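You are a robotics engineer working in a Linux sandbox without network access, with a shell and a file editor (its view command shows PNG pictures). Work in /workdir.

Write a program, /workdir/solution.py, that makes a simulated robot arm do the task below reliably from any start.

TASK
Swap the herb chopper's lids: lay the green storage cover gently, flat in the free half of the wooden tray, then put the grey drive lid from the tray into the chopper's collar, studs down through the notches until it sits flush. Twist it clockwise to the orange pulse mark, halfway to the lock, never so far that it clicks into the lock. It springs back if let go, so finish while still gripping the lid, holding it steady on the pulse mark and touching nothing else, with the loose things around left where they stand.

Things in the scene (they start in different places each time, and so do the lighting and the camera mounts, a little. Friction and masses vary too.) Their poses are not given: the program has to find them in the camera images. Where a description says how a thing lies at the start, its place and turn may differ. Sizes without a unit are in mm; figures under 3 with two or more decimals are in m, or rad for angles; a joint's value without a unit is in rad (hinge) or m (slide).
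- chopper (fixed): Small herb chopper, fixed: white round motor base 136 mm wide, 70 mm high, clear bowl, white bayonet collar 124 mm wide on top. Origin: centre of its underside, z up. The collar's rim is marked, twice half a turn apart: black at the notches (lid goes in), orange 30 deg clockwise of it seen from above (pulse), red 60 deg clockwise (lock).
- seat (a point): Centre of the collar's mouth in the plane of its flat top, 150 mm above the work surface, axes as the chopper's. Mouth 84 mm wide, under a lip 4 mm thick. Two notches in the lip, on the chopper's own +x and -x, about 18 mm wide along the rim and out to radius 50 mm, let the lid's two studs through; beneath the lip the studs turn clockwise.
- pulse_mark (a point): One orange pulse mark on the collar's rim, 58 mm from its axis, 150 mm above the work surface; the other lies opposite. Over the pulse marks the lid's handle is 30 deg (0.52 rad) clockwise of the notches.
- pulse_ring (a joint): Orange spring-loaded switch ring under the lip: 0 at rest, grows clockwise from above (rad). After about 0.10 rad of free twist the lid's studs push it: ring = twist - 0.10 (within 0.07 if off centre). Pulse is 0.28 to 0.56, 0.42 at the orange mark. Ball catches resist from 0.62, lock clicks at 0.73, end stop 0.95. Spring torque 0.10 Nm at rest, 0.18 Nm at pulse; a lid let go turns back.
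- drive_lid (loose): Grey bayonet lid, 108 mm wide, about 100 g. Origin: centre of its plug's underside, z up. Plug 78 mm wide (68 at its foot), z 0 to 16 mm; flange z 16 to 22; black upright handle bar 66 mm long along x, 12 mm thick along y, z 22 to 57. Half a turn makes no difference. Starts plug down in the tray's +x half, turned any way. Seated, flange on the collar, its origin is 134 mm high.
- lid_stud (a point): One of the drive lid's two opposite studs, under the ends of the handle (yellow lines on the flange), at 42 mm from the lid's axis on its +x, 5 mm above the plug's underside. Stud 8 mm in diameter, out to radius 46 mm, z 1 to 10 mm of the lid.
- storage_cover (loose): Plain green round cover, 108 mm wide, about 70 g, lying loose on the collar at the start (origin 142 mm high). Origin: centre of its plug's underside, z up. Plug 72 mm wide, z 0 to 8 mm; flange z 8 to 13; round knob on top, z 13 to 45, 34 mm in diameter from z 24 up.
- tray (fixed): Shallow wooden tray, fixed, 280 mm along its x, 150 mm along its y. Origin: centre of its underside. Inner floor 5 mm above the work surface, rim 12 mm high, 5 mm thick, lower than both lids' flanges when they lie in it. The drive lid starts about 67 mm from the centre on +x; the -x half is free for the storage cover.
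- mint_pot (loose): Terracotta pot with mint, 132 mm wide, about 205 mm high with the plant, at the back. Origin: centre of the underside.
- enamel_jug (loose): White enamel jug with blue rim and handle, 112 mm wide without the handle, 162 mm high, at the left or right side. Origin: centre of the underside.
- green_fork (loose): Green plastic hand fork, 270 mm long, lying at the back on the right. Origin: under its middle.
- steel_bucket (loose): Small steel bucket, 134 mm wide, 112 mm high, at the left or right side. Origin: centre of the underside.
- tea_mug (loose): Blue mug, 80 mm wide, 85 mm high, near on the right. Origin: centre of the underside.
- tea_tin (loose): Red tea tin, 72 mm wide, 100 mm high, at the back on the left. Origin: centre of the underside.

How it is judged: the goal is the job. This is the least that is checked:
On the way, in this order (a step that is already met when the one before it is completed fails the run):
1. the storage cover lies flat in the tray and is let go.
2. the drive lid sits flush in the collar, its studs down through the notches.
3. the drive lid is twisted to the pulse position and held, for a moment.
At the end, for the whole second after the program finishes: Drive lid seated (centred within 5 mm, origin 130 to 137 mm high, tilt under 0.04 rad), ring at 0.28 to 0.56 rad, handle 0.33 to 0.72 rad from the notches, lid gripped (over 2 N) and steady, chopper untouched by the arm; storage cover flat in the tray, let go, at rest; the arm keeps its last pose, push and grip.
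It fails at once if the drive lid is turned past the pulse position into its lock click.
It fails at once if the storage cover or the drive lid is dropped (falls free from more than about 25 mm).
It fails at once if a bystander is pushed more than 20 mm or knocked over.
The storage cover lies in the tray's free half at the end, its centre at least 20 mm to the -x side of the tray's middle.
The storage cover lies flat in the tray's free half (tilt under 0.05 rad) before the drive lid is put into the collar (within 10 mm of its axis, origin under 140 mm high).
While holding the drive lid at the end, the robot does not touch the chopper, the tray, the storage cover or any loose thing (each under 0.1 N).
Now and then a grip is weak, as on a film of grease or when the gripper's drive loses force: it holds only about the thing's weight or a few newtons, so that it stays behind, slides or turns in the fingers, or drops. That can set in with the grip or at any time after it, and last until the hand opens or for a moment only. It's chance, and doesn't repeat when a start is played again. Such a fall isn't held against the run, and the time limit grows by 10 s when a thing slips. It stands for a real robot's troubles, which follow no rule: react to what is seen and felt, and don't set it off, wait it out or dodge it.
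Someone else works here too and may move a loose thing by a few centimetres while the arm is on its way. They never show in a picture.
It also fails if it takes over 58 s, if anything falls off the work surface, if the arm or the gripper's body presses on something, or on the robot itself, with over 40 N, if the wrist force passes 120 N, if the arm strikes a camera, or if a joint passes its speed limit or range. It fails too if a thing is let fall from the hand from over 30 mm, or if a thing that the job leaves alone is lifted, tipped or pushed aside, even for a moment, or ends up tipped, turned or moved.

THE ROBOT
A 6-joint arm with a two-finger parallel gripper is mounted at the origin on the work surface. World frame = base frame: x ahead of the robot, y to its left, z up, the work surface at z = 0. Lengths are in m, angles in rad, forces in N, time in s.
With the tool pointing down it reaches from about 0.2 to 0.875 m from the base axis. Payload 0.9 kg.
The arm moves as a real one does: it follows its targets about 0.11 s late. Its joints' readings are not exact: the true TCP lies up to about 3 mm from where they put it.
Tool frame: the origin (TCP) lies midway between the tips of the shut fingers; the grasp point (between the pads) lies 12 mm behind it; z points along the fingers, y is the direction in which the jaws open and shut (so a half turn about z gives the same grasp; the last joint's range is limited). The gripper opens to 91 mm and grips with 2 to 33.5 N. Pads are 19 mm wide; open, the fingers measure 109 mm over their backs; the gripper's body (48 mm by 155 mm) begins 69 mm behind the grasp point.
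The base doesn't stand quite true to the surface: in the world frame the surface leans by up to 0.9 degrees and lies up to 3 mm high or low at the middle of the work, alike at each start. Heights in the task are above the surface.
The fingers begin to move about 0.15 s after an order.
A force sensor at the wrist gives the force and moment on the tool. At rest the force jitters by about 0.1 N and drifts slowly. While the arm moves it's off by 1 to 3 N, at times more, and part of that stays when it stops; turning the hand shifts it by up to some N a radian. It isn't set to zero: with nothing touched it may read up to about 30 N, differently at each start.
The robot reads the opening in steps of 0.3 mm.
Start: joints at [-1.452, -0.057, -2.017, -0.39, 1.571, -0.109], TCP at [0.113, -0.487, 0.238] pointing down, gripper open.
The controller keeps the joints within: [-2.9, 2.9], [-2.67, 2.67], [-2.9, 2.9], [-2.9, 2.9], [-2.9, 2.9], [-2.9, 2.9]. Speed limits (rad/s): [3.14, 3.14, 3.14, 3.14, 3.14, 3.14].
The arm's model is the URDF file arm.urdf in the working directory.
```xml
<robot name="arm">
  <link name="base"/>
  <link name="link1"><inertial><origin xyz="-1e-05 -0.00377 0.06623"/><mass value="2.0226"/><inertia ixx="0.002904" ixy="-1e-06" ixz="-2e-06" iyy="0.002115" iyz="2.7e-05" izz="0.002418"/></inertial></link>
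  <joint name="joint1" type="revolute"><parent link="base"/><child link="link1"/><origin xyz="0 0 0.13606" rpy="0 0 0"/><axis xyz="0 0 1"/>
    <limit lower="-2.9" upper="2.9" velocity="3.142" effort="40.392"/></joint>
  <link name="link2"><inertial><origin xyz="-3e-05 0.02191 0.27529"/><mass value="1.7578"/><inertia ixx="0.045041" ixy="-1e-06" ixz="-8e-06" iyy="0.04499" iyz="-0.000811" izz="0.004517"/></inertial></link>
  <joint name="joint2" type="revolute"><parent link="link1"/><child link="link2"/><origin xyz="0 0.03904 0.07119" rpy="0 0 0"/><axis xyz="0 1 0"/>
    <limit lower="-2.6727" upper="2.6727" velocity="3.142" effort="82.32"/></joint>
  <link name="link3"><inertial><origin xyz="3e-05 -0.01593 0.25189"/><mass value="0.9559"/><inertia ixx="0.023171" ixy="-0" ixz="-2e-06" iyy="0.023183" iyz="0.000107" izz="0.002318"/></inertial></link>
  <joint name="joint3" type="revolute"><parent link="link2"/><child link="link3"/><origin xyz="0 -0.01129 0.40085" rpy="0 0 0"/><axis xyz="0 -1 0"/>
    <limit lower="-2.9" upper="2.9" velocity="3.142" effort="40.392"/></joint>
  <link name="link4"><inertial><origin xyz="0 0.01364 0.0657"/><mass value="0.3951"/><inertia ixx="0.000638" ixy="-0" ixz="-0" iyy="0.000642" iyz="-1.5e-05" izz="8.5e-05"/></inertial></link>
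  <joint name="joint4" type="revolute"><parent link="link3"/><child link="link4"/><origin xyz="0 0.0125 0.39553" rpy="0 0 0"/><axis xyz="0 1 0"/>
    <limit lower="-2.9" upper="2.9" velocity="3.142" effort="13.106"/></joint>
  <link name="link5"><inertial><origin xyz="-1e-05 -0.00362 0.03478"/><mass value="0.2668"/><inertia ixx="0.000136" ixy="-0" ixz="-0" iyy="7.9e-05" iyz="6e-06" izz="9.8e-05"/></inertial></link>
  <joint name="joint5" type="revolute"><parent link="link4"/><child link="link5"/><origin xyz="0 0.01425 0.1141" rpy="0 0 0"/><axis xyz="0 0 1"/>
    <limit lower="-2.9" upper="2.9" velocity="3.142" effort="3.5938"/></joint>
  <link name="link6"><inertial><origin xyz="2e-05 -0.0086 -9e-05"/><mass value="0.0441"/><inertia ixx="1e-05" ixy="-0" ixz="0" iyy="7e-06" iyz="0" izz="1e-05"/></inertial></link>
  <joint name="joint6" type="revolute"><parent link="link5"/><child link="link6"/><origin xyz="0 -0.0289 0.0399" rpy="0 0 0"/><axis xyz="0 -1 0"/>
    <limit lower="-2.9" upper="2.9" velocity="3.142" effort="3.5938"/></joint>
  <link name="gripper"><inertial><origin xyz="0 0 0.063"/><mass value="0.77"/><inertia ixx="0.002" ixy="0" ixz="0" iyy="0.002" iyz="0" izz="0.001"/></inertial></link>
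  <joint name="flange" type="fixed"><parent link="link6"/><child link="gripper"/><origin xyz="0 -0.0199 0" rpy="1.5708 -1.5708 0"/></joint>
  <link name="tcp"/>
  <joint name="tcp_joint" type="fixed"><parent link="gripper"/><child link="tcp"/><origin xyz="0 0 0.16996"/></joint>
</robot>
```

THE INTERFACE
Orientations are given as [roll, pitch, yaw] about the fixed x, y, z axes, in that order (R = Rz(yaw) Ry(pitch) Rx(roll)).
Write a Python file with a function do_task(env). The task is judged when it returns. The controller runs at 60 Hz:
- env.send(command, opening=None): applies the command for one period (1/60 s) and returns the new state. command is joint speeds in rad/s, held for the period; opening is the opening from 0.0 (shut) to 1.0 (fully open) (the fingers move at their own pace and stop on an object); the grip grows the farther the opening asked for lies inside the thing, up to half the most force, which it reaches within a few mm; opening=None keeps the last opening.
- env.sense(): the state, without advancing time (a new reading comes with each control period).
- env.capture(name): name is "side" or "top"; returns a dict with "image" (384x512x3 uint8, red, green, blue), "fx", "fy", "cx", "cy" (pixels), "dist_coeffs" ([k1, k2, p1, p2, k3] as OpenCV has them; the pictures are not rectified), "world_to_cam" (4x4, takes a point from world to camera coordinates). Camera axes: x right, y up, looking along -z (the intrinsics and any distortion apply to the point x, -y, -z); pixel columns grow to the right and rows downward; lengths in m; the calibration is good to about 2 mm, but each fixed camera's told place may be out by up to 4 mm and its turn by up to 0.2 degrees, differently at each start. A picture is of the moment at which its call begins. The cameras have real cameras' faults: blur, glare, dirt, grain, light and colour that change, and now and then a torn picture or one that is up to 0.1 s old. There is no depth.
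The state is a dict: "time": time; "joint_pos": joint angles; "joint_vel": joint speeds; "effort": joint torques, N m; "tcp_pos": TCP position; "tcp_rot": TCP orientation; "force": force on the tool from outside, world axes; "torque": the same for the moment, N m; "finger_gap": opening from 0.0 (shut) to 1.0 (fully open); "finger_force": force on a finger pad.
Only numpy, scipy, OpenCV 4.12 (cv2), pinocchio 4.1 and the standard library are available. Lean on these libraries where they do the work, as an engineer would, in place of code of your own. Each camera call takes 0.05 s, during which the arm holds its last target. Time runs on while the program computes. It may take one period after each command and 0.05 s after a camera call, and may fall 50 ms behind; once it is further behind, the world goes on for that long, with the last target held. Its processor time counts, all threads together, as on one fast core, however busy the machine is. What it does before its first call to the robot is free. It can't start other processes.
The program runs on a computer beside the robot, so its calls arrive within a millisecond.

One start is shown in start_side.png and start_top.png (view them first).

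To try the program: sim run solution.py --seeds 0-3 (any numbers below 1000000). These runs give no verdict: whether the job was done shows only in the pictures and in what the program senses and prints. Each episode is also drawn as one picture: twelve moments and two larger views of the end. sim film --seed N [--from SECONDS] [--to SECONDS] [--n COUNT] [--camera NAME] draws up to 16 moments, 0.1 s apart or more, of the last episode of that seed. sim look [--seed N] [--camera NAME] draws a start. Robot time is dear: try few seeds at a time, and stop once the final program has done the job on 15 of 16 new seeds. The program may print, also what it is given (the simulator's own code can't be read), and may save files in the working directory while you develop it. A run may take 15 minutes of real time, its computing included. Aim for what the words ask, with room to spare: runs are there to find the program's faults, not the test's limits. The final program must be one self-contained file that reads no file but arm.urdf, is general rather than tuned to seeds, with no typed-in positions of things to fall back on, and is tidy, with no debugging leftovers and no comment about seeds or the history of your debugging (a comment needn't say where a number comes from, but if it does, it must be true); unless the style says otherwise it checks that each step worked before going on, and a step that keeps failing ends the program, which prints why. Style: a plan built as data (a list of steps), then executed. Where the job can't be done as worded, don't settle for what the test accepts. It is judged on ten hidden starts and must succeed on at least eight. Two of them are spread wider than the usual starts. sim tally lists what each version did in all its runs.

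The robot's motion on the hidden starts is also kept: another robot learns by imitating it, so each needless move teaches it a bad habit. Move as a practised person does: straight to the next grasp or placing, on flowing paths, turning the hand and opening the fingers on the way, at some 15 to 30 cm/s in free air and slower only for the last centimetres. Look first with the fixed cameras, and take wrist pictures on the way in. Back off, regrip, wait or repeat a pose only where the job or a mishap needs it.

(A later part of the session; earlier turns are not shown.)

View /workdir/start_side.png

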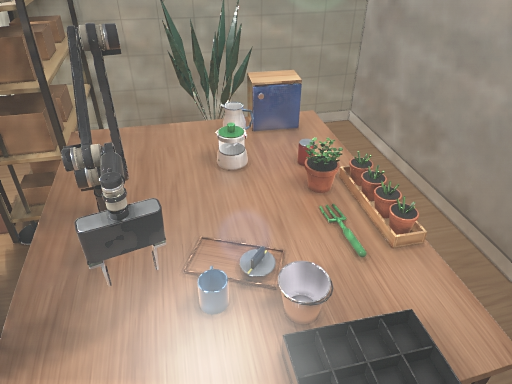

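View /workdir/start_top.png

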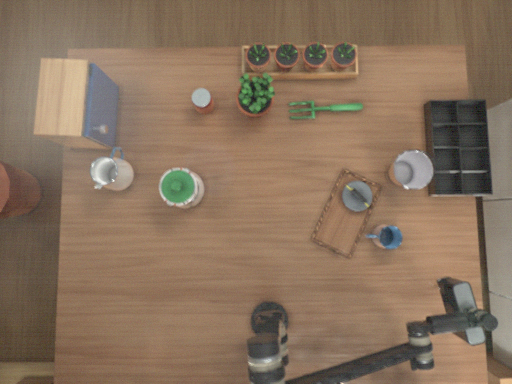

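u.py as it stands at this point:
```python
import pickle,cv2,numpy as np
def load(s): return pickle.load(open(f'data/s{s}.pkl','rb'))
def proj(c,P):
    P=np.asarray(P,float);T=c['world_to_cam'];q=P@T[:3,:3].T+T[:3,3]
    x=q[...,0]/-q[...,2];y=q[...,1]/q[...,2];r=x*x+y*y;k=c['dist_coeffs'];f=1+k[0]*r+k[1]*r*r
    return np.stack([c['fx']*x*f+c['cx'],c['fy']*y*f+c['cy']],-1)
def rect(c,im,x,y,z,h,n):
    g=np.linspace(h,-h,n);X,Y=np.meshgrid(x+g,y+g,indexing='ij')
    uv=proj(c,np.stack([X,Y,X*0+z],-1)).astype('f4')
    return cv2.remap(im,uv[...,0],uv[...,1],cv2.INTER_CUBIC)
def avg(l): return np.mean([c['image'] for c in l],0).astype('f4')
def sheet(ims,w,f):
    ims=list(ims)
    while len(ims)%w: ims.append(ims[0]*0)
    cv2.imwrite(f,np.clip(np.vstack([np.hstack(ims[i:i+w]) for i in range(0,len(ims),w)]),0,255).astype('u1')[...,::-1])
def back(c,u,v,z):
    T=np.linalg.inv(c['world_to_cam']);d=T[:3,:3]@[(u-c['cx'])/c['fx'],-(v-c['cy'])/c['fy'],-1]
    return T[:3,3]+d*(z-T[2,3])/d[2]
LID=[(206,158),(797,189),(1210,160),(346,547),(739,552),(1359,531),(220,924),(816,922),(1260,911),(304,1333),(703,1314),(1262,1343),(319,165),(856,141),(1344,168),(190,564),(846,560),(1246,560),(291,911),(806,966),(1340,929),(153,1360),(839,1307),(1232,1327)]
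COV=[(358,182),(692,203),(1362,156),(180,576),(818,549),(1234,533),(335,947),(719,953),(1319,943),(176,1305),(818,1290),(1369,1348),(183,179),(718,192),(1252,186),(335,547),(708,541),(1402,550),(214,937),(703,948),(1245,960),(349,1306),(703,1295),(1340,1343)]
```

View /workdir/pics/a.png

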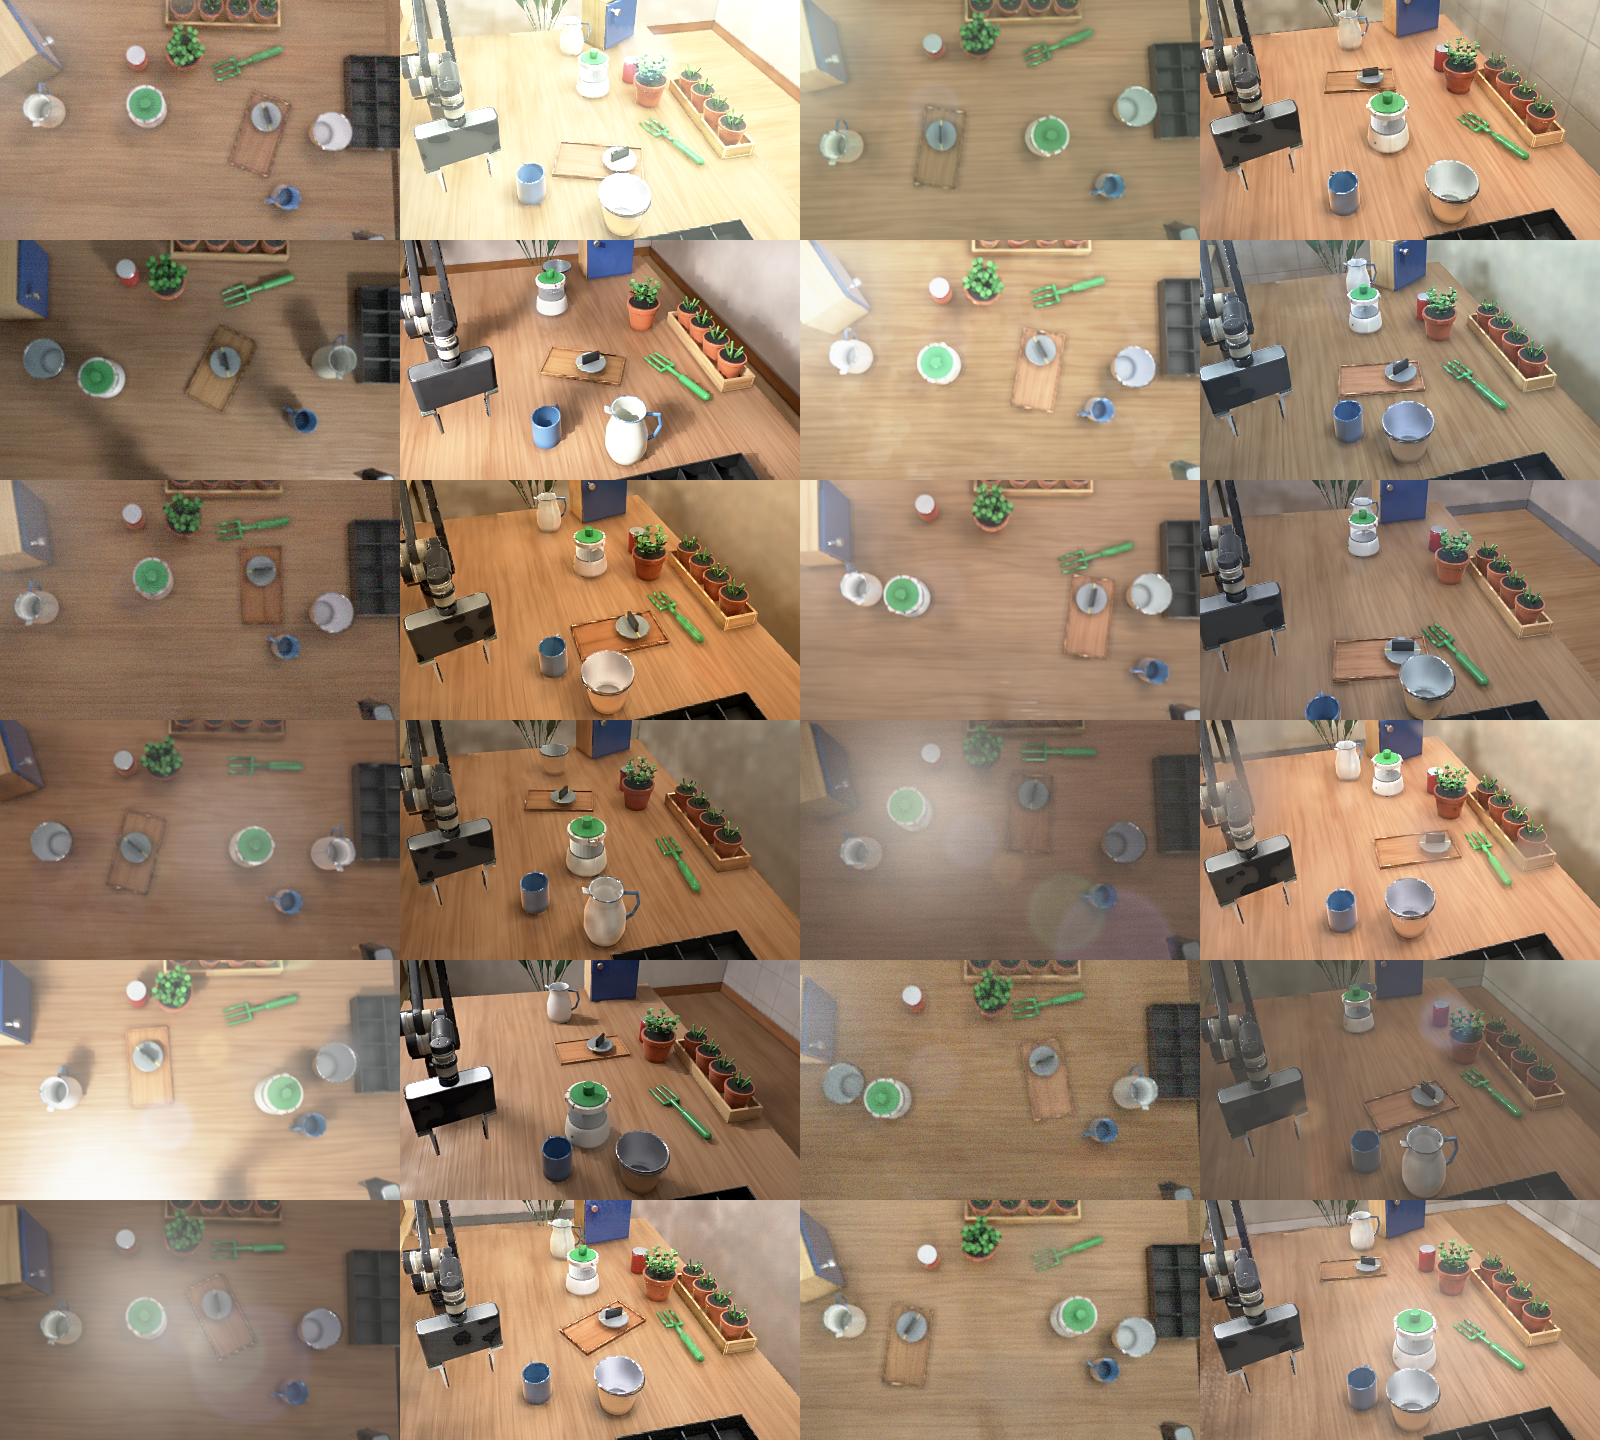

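```bash
cd /workdir; python3 - <<'E'
from u import *
np.set_printoptions(precision=2,suppress=True,linewidth=200)
A=[]
for f in('288','-124','-116'):
    pics,log=pickle.load(open(f'data/p_{f}.pkl','rb'))
    for cam in('top','side'):
      for n,at in(('gotcover','gotcover'),('laid','in'),('overtray','gotlid'),('overlid','gotlid'),('gotlid','gotlid'),('hover','in'),('twisted','in')):
        c=pics.get(n,pics['in'])[cam];u=proj(c[0],pics[at]['s']['tcp_pos']-[0,0,.01]).round().astype(int)
        A.append(cv2.resize(avg(c)[u[1]-34:u[1]+34,u[0]-34:u[0]+34],(272,272),interpolation=cv2.INTER_CUBIC))
    if f!='-124':
        log=[l for l in log if l[0] in('hover','in')];f0=log[0][3]
        for t,p,q,s in log[40::5]: print(t,'%.2f'%s['time'],(p*1000).round(),((np.r_[s['tcp_pos'],s['tcp_rot'][2]]-p)*1000).round(1),(s['force']-f0['force']).round(1),s['torque']-f0['torque'],'%.1f %.1f'%(s['finger_gap']*91,s['finger_force']),(np.sin(s['tcp_rot'][:2])*1000).round())
sheet(A,7,'pics/a.png')
E
```

View /workdir/pics/a.png

```text
hover 24.44 [436. 288. 178. 122.] [ 2.2 -0.3  4.9 -1.3] [-0.1 -0.1  0.2] [-0. -0. -0.] 11.9 16.7 [ 0. -8.]
hover 24.52 [436. 288. 177. 122.] [ 2.2 -0.3  4.9 -1.3] [-0.  -0.1  0.1] [ 0.   -0.   -0.01] 11.9 16.7 [ 0. -8.]
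hover 24.61 [436. 288. 175. 122.] [ 2.2 -0.3  4.9 -1.3] [0.1 0.1 0.2] [-0.01 -0.01 -0.  ] 11.9 16.7 [ 0. -8.]
hover 24.69 [436. 288. 173. 122.] [ 2.2 -0.3  4.9 -1.3] [ 0.1 -0.1  0.2] [-0.01  0.01 -0.01] 11.9 16.7 [ 0. -8.]
hover 24.77 [436. 288. 172. 122.] [ 2.2 -0.3  4.9 -1.3] [ 0.1 -0.2  0.1] [ 0.   -0.   -0.01] 11.9 16.7 [ 0. -8.]
hover 24.86 [436. 288. 170. 122.] [ 2.2 -0.3  4.9 -1.3] [ 0.   0.2 -0.2] [ 0.   -0.01 -0.01] 11.9 16.7 [ 0. -8.]
hover 24.94 [436. 288. 168. 122.] [ 2.2 -0.3  4.9 -1.3] [-0.  0.  0.] [-0.01 -0.01 -0.  ] 11.9 16.7 [ 0. -8.]
hover 25.02 [436. 288. 167. 122.] [ 2.2 -0.3  4.9 -1.3] [0.1 0.3 0.1] [ 0.    0.01 -0.01] 11.9 16.7 [ 0. -8.]
hover 25.11 [436. 288. 165. 122.] [ 2.3 -0.3  4.9 -1.3] [0.1 0.3 0. ] [ 0.01 -0.   -0.  ] 11.9 16.7 [ 0. -8.]
hover 25.19 [436. 288. 163. 122.] [ 2.3 -0.3  4.9 -1.3] [-0.   0.1  0.1] [-0. -0.  0.] 11.9 16.7 [ 0. -8.]
hover 25.27 [436. 288. 162. 122.] [ 2.7 -0.   5.6 -3.9] [-0.3 -0.   3. ] [-0.16  0.13 -0.02] 11.9 16.7 [ -0. -10.]
hover 25.36 [436. 288. 163. 122.] [ 3.6  0.4  4.3 -3.6] [-1.2 -0.8  7.3] [-0.32  0.36 -0.02] 11.9 16.8 [ -1. -13.]
hover 25.44 [436. 288. 163. 122.] [ 3.7  0.4  4.3 -3.1] [-0.2  0.   5.8] [-0.21  0.18 -0.04] 11.9 16.8 [ -2. -13.]
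hover 25.52 [436. 288. 163. 122.] [ 3.6  0.4  4.3 -2.4] [0.8 0.6 6.5] [-0.1  -0.01 -0.02] 11.9 16.8 [ -1. -13.]
hover 25.61 [436. 288. 163. 122.] [ 3.6  0.4  4.3 -2.4] [0.7 0.6 6.7] [-0.07 -0.03 -0.01] 11.9 16.8 [ -1. -13.]
hover 25.69 [436. 288. 163. 122.] [ 3.6  0.4  4.3 -2.4] [1.  0.6 6.8] [-0.07 -0.05 -0.01] 11.9 16.8 [ -1. -13.]
in 26.07 [436. 288. 163. 122.] [ 3.6  0.4  4.3 -2.2] [0.8 0.7 6.7] [-0.07 -0.06 -0.  ] 11.9 16.8 [ -1. -13.]
in 26.16 [436. 288. 163. 115.] [3.6 0.4 4.3 4.4] [1.  0.7 6.7] [-0.07 -0.05 -0.01] 11.9 16.8 [ -1. -13.]
in 26.24 [436. 288. 163. 100.] [ 3.6  0.4  4.3 16.8] [0.3 0.3 7.2] [-0.17  0.02  0.05] 11.9 16.8 [ -1. -13.]
in 26.32 [436. 288. 163.  78.] [ 3.6  0.3  4.3 26.1] [ 0.3 -0.2  7.7] [-0.25  0.1   0.06] 11.9 16.8 [ -1. -13.]
in 26.41 [436. 288. 163.  49.] [ 3.6  0.3  4.3 34.4] [ 0.4 -0.4  7.9] [-0.27  0.08  0.06] 11.9 16.8 [ -2. -13.]
in 26.49 [436. 288. 163.  15.] [ 3.6  0.3  4.3 41.4] [ 0.1 -0.3  7.8] [-0.26  0.09  0.06] 11.9 16.8 [ -2. -13.]
in 26.57 [436. 288. 163. -23.] [ 3.6  0.3  4.3 47.1] [-0.1 -0.4  8.1] [-0.27  0.07  0.07] 11.9 16.8 [ -2. -13.]
in 26.66 [436. 288. 163. -64.] [ 3.7  0.   4.3 52.4] [-0.7 -1.9  9.3] [-0.53  0.25  0.19] 11.9 16.8 [ -2. -13.]
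in 26.74 [ 436.  288.  163. -107.] [ 3.8 -0.2  4.3 55.4] [-0.7 -2.8  9.2] [-0.6   0.23  0.21] 11.9 16.8 [ -1. -13.]
in 26.82 [ 436.  288.  163. -151.] [ 3.8 -0.3  4.3 56.8] [-0.4 -2.9  9.5] [-0.62  0.25  0.23] 11.9 16.8 [ -2. -13.]
in 26.91 [ 436.  288.  163. -194.] [ 3.9 -0.4  4.3 57. ] [-0.7 -3.   9.3] [-0.67  0.27  0.24] 11.9 16.8 [ -2. -13.]
in 26.99 [ 436.  288.  163. -236.] [ 3.9 -0.5  4.3 55.7] [-0.6 -3.4  9.3] [-0.68  0.3   0.25] 11.9 16.8 [ -3. -13.]
in 27.07 [ 436.  288.  163. -276.] [ 3.9 -0.5  4.3 53.1] [-1.3 -3.7  9.4] [-0.71  0.34  0.25] 11.9 16.8 [ -3. -13.]
in 27.16 [ 436.  288.  163. -312.] [ 3.9 -0.6  4.3 49.1] [-1.3 -3.8  9.5] [-0.73  0.35  0.26] 11.9 16.8 [ -3. -13.]
in 27.24 [ 436.  288.  163. -343.] [ 3.9 -0.6  4.3 43.7] [-1.4 -3.4  9.4] [-0.75  0.37  0.28] 11.9 16.8 [ -4. -13.]
in 27.32 [ 436.  288.  163. -368.] [ 3.9 -0.7  4.3 37. ] [-1.6 -3.7  9.4] [-0.79  0.38  0.29] 11.9 16.8 [ -4. -13.]
in 27.41 [ 436.  288.  163. -386.] [ 3.9 -0.7  4.3 28.8] [-1.4 -3.7  9.5] [-0.79  0.41  0.3 ] 11.9 16.8 [ -4. -13.]
in 27.49 [ 436.  288.  163. -396.] [ 3.9 -0.7  4.3 19.3] [-1.5 -3.9  9.6] [-0.81  0.41  0.29] 11.9 16.8 [ -5. -13.]
in 27.57 [ 436.  288.  163. -398.] [ 3.9 -0.7  4.3  9.3] [-1.6 -4.1  9.4] [-0.82  0.42  0.31] 11.9 16.9 [ -5. -13.]
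in 27.66 [ 436.  288.  163. -398.] [ 3.9 -0.8  4.3  4.9] [-1.7 -4.3  9.7] [-0.82  0.42  0.33] 11.9 16.9 [ -5. -13.]
in 27.74 [ 436.  288.  163. -398.] [ 3.9 -0.8  4.3  3.7] [-1.7 -4.3  9.6] [-0.84  0.45  0.33] 11.9 16.9 [ -5. -13.]
in 27.82 [ 436.  288.  163. -398.] [ 3.9 -0.8  4.3  3.4] [-1.8 -4.3  9.6] [-0.86  0.45  0.34] 11.9 16.9 [ -5. -13.]
in 27.91 [ 436.  288.  163. -398.] [ 3.9 -0.8  4.3  3.3] [-1.8 -4.4  9.8] [-0.86  0.44  0.35] 11.9 16.9 [ -5. -13.]
in 27.99 [ 436.  288.  163. -398.] [ 3.9 -0.8  4.3  3.3] [-1.9 -4.4  9.8] [-0.85  0.45  0.34] 11.9 16.9 [ -5. -13.]
in 28.07 [ 436.  288.  163. -398.] [ 3.9 -0.8  4.3  3.3] [-1.7 -4.4  9.8] [-0.84  0.45  0.34] 11.9 16.9 [ -5. -13.]
in 28.16 [ 436.  288.  163. -398.] [ 3.9 -0.8  4.3  3.3] [-1.8 -4.4  9.7] [-0.84  0.45  0.34] 11.9 16.9 [ -5. -13.]
in 28.24 [ 436.  288.  163. -398.] [ 3.9 -0.8  4.3  3.3] [-1.8 -4.3  9.7] [-0.86  0.45  0.34] 11.9 16.9 [ -5. -13.]
in 28.32 [ 436.  288.  163. -398.] [ 3.9 -0.8  4.3  3.3] [-1.8 -4.4  9.7] [-0.85  0.46  0.34] 11.9 16.9 [ -5. -13.]
hover 20.57 [ 516. -116.  178.  401.] [ 1.4 -1.8  5.  -1.4] [0.6 0.6 0.3] [ 0.1  -0.04 -0.01] 11.9 16.7 [ 7. -4.]
hover 20.66 [ 516. -116.  177.  401.] [ 1.8 -0.7  5.3 -0.6] [0.5 0.3 0.4] [ 0.02 -0.04  0.  ] 11.9 16.7 [ 8. -4.]
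hover 20.74 [ 516. -116.  175.  401.] [ 2.4 -0.4  5.9 -1.6] [0.8 1.8 2.1] [ 0.32 -0.14 -0.01] 11.9 16.7 [ 7. -7.]
hover 20.82 [ 516. -116.  173.  401.] [ 3.  -0.2  6.7 -0.7] [1.4 3.1 4.1] [ 0.56 -0.19 -0.02] 11.9 16.7 [ 8. -9.]
hover 20.91 [ 516. -116.  174.  401.] [ 3.7  0.   5.  -0.1] [1.7 5.3 6.7] [ 0.91 -0.19 -0.02] 11.9 16.7 [  8. -12.]
hover 20.99 [ 516. -116.  174.  401.] [3.8 0.2 4.8 0.3] [2.1 5.4 6.1] [ 0.93 -0.36  0.01] 11.9 16.7 [  7. -13.]
hover 21.07 [ 516. -116.  174.  401.] [3.8 0.2 4.8 0.4] [2.4 5.4 6.2] [ 0.91 -0.42  0.01] 11.9 16.7 [  7. -12.]
hover 21.16 [ 516. -116.  174.  401.] [3.8 0.2 4.8 0.7] [2.6 5.3 6.4] [ 0.92 -0.44  0.01] 11.9 16.7 [  7. -12.]
hover 21.24 [ 516. -116.  174.  401.] [3.8 0.2 4.8 1. ] [2.7 5.3 6.4] [ 0.92 -0.44  0.01] 11.9 16.7 [  7. -12.]
```

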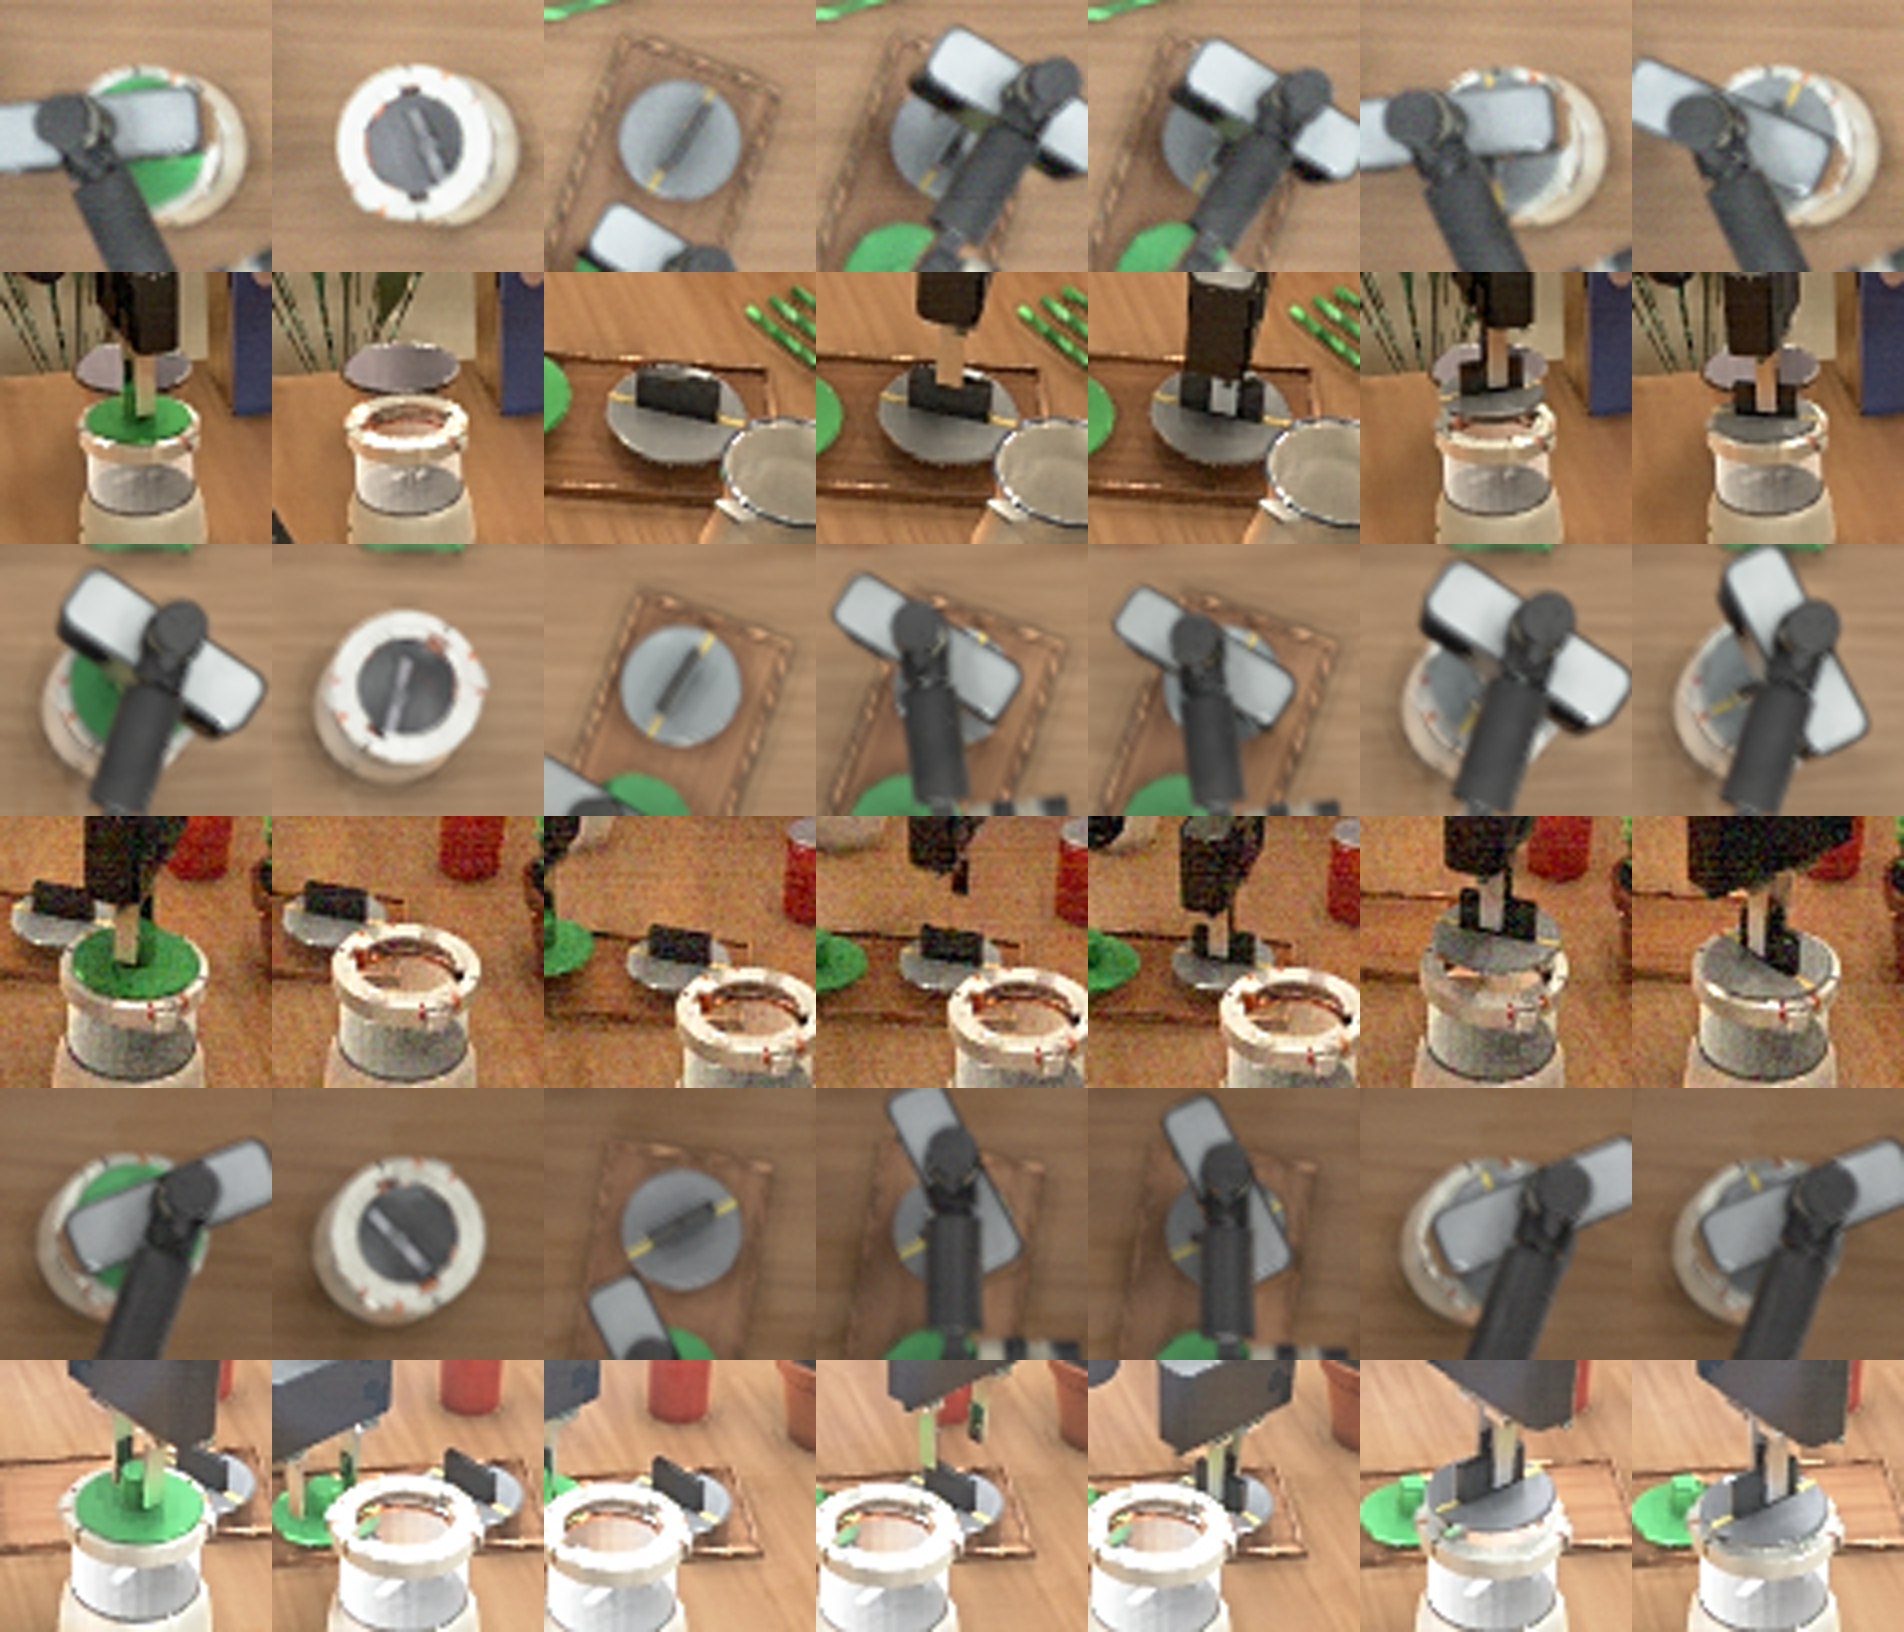

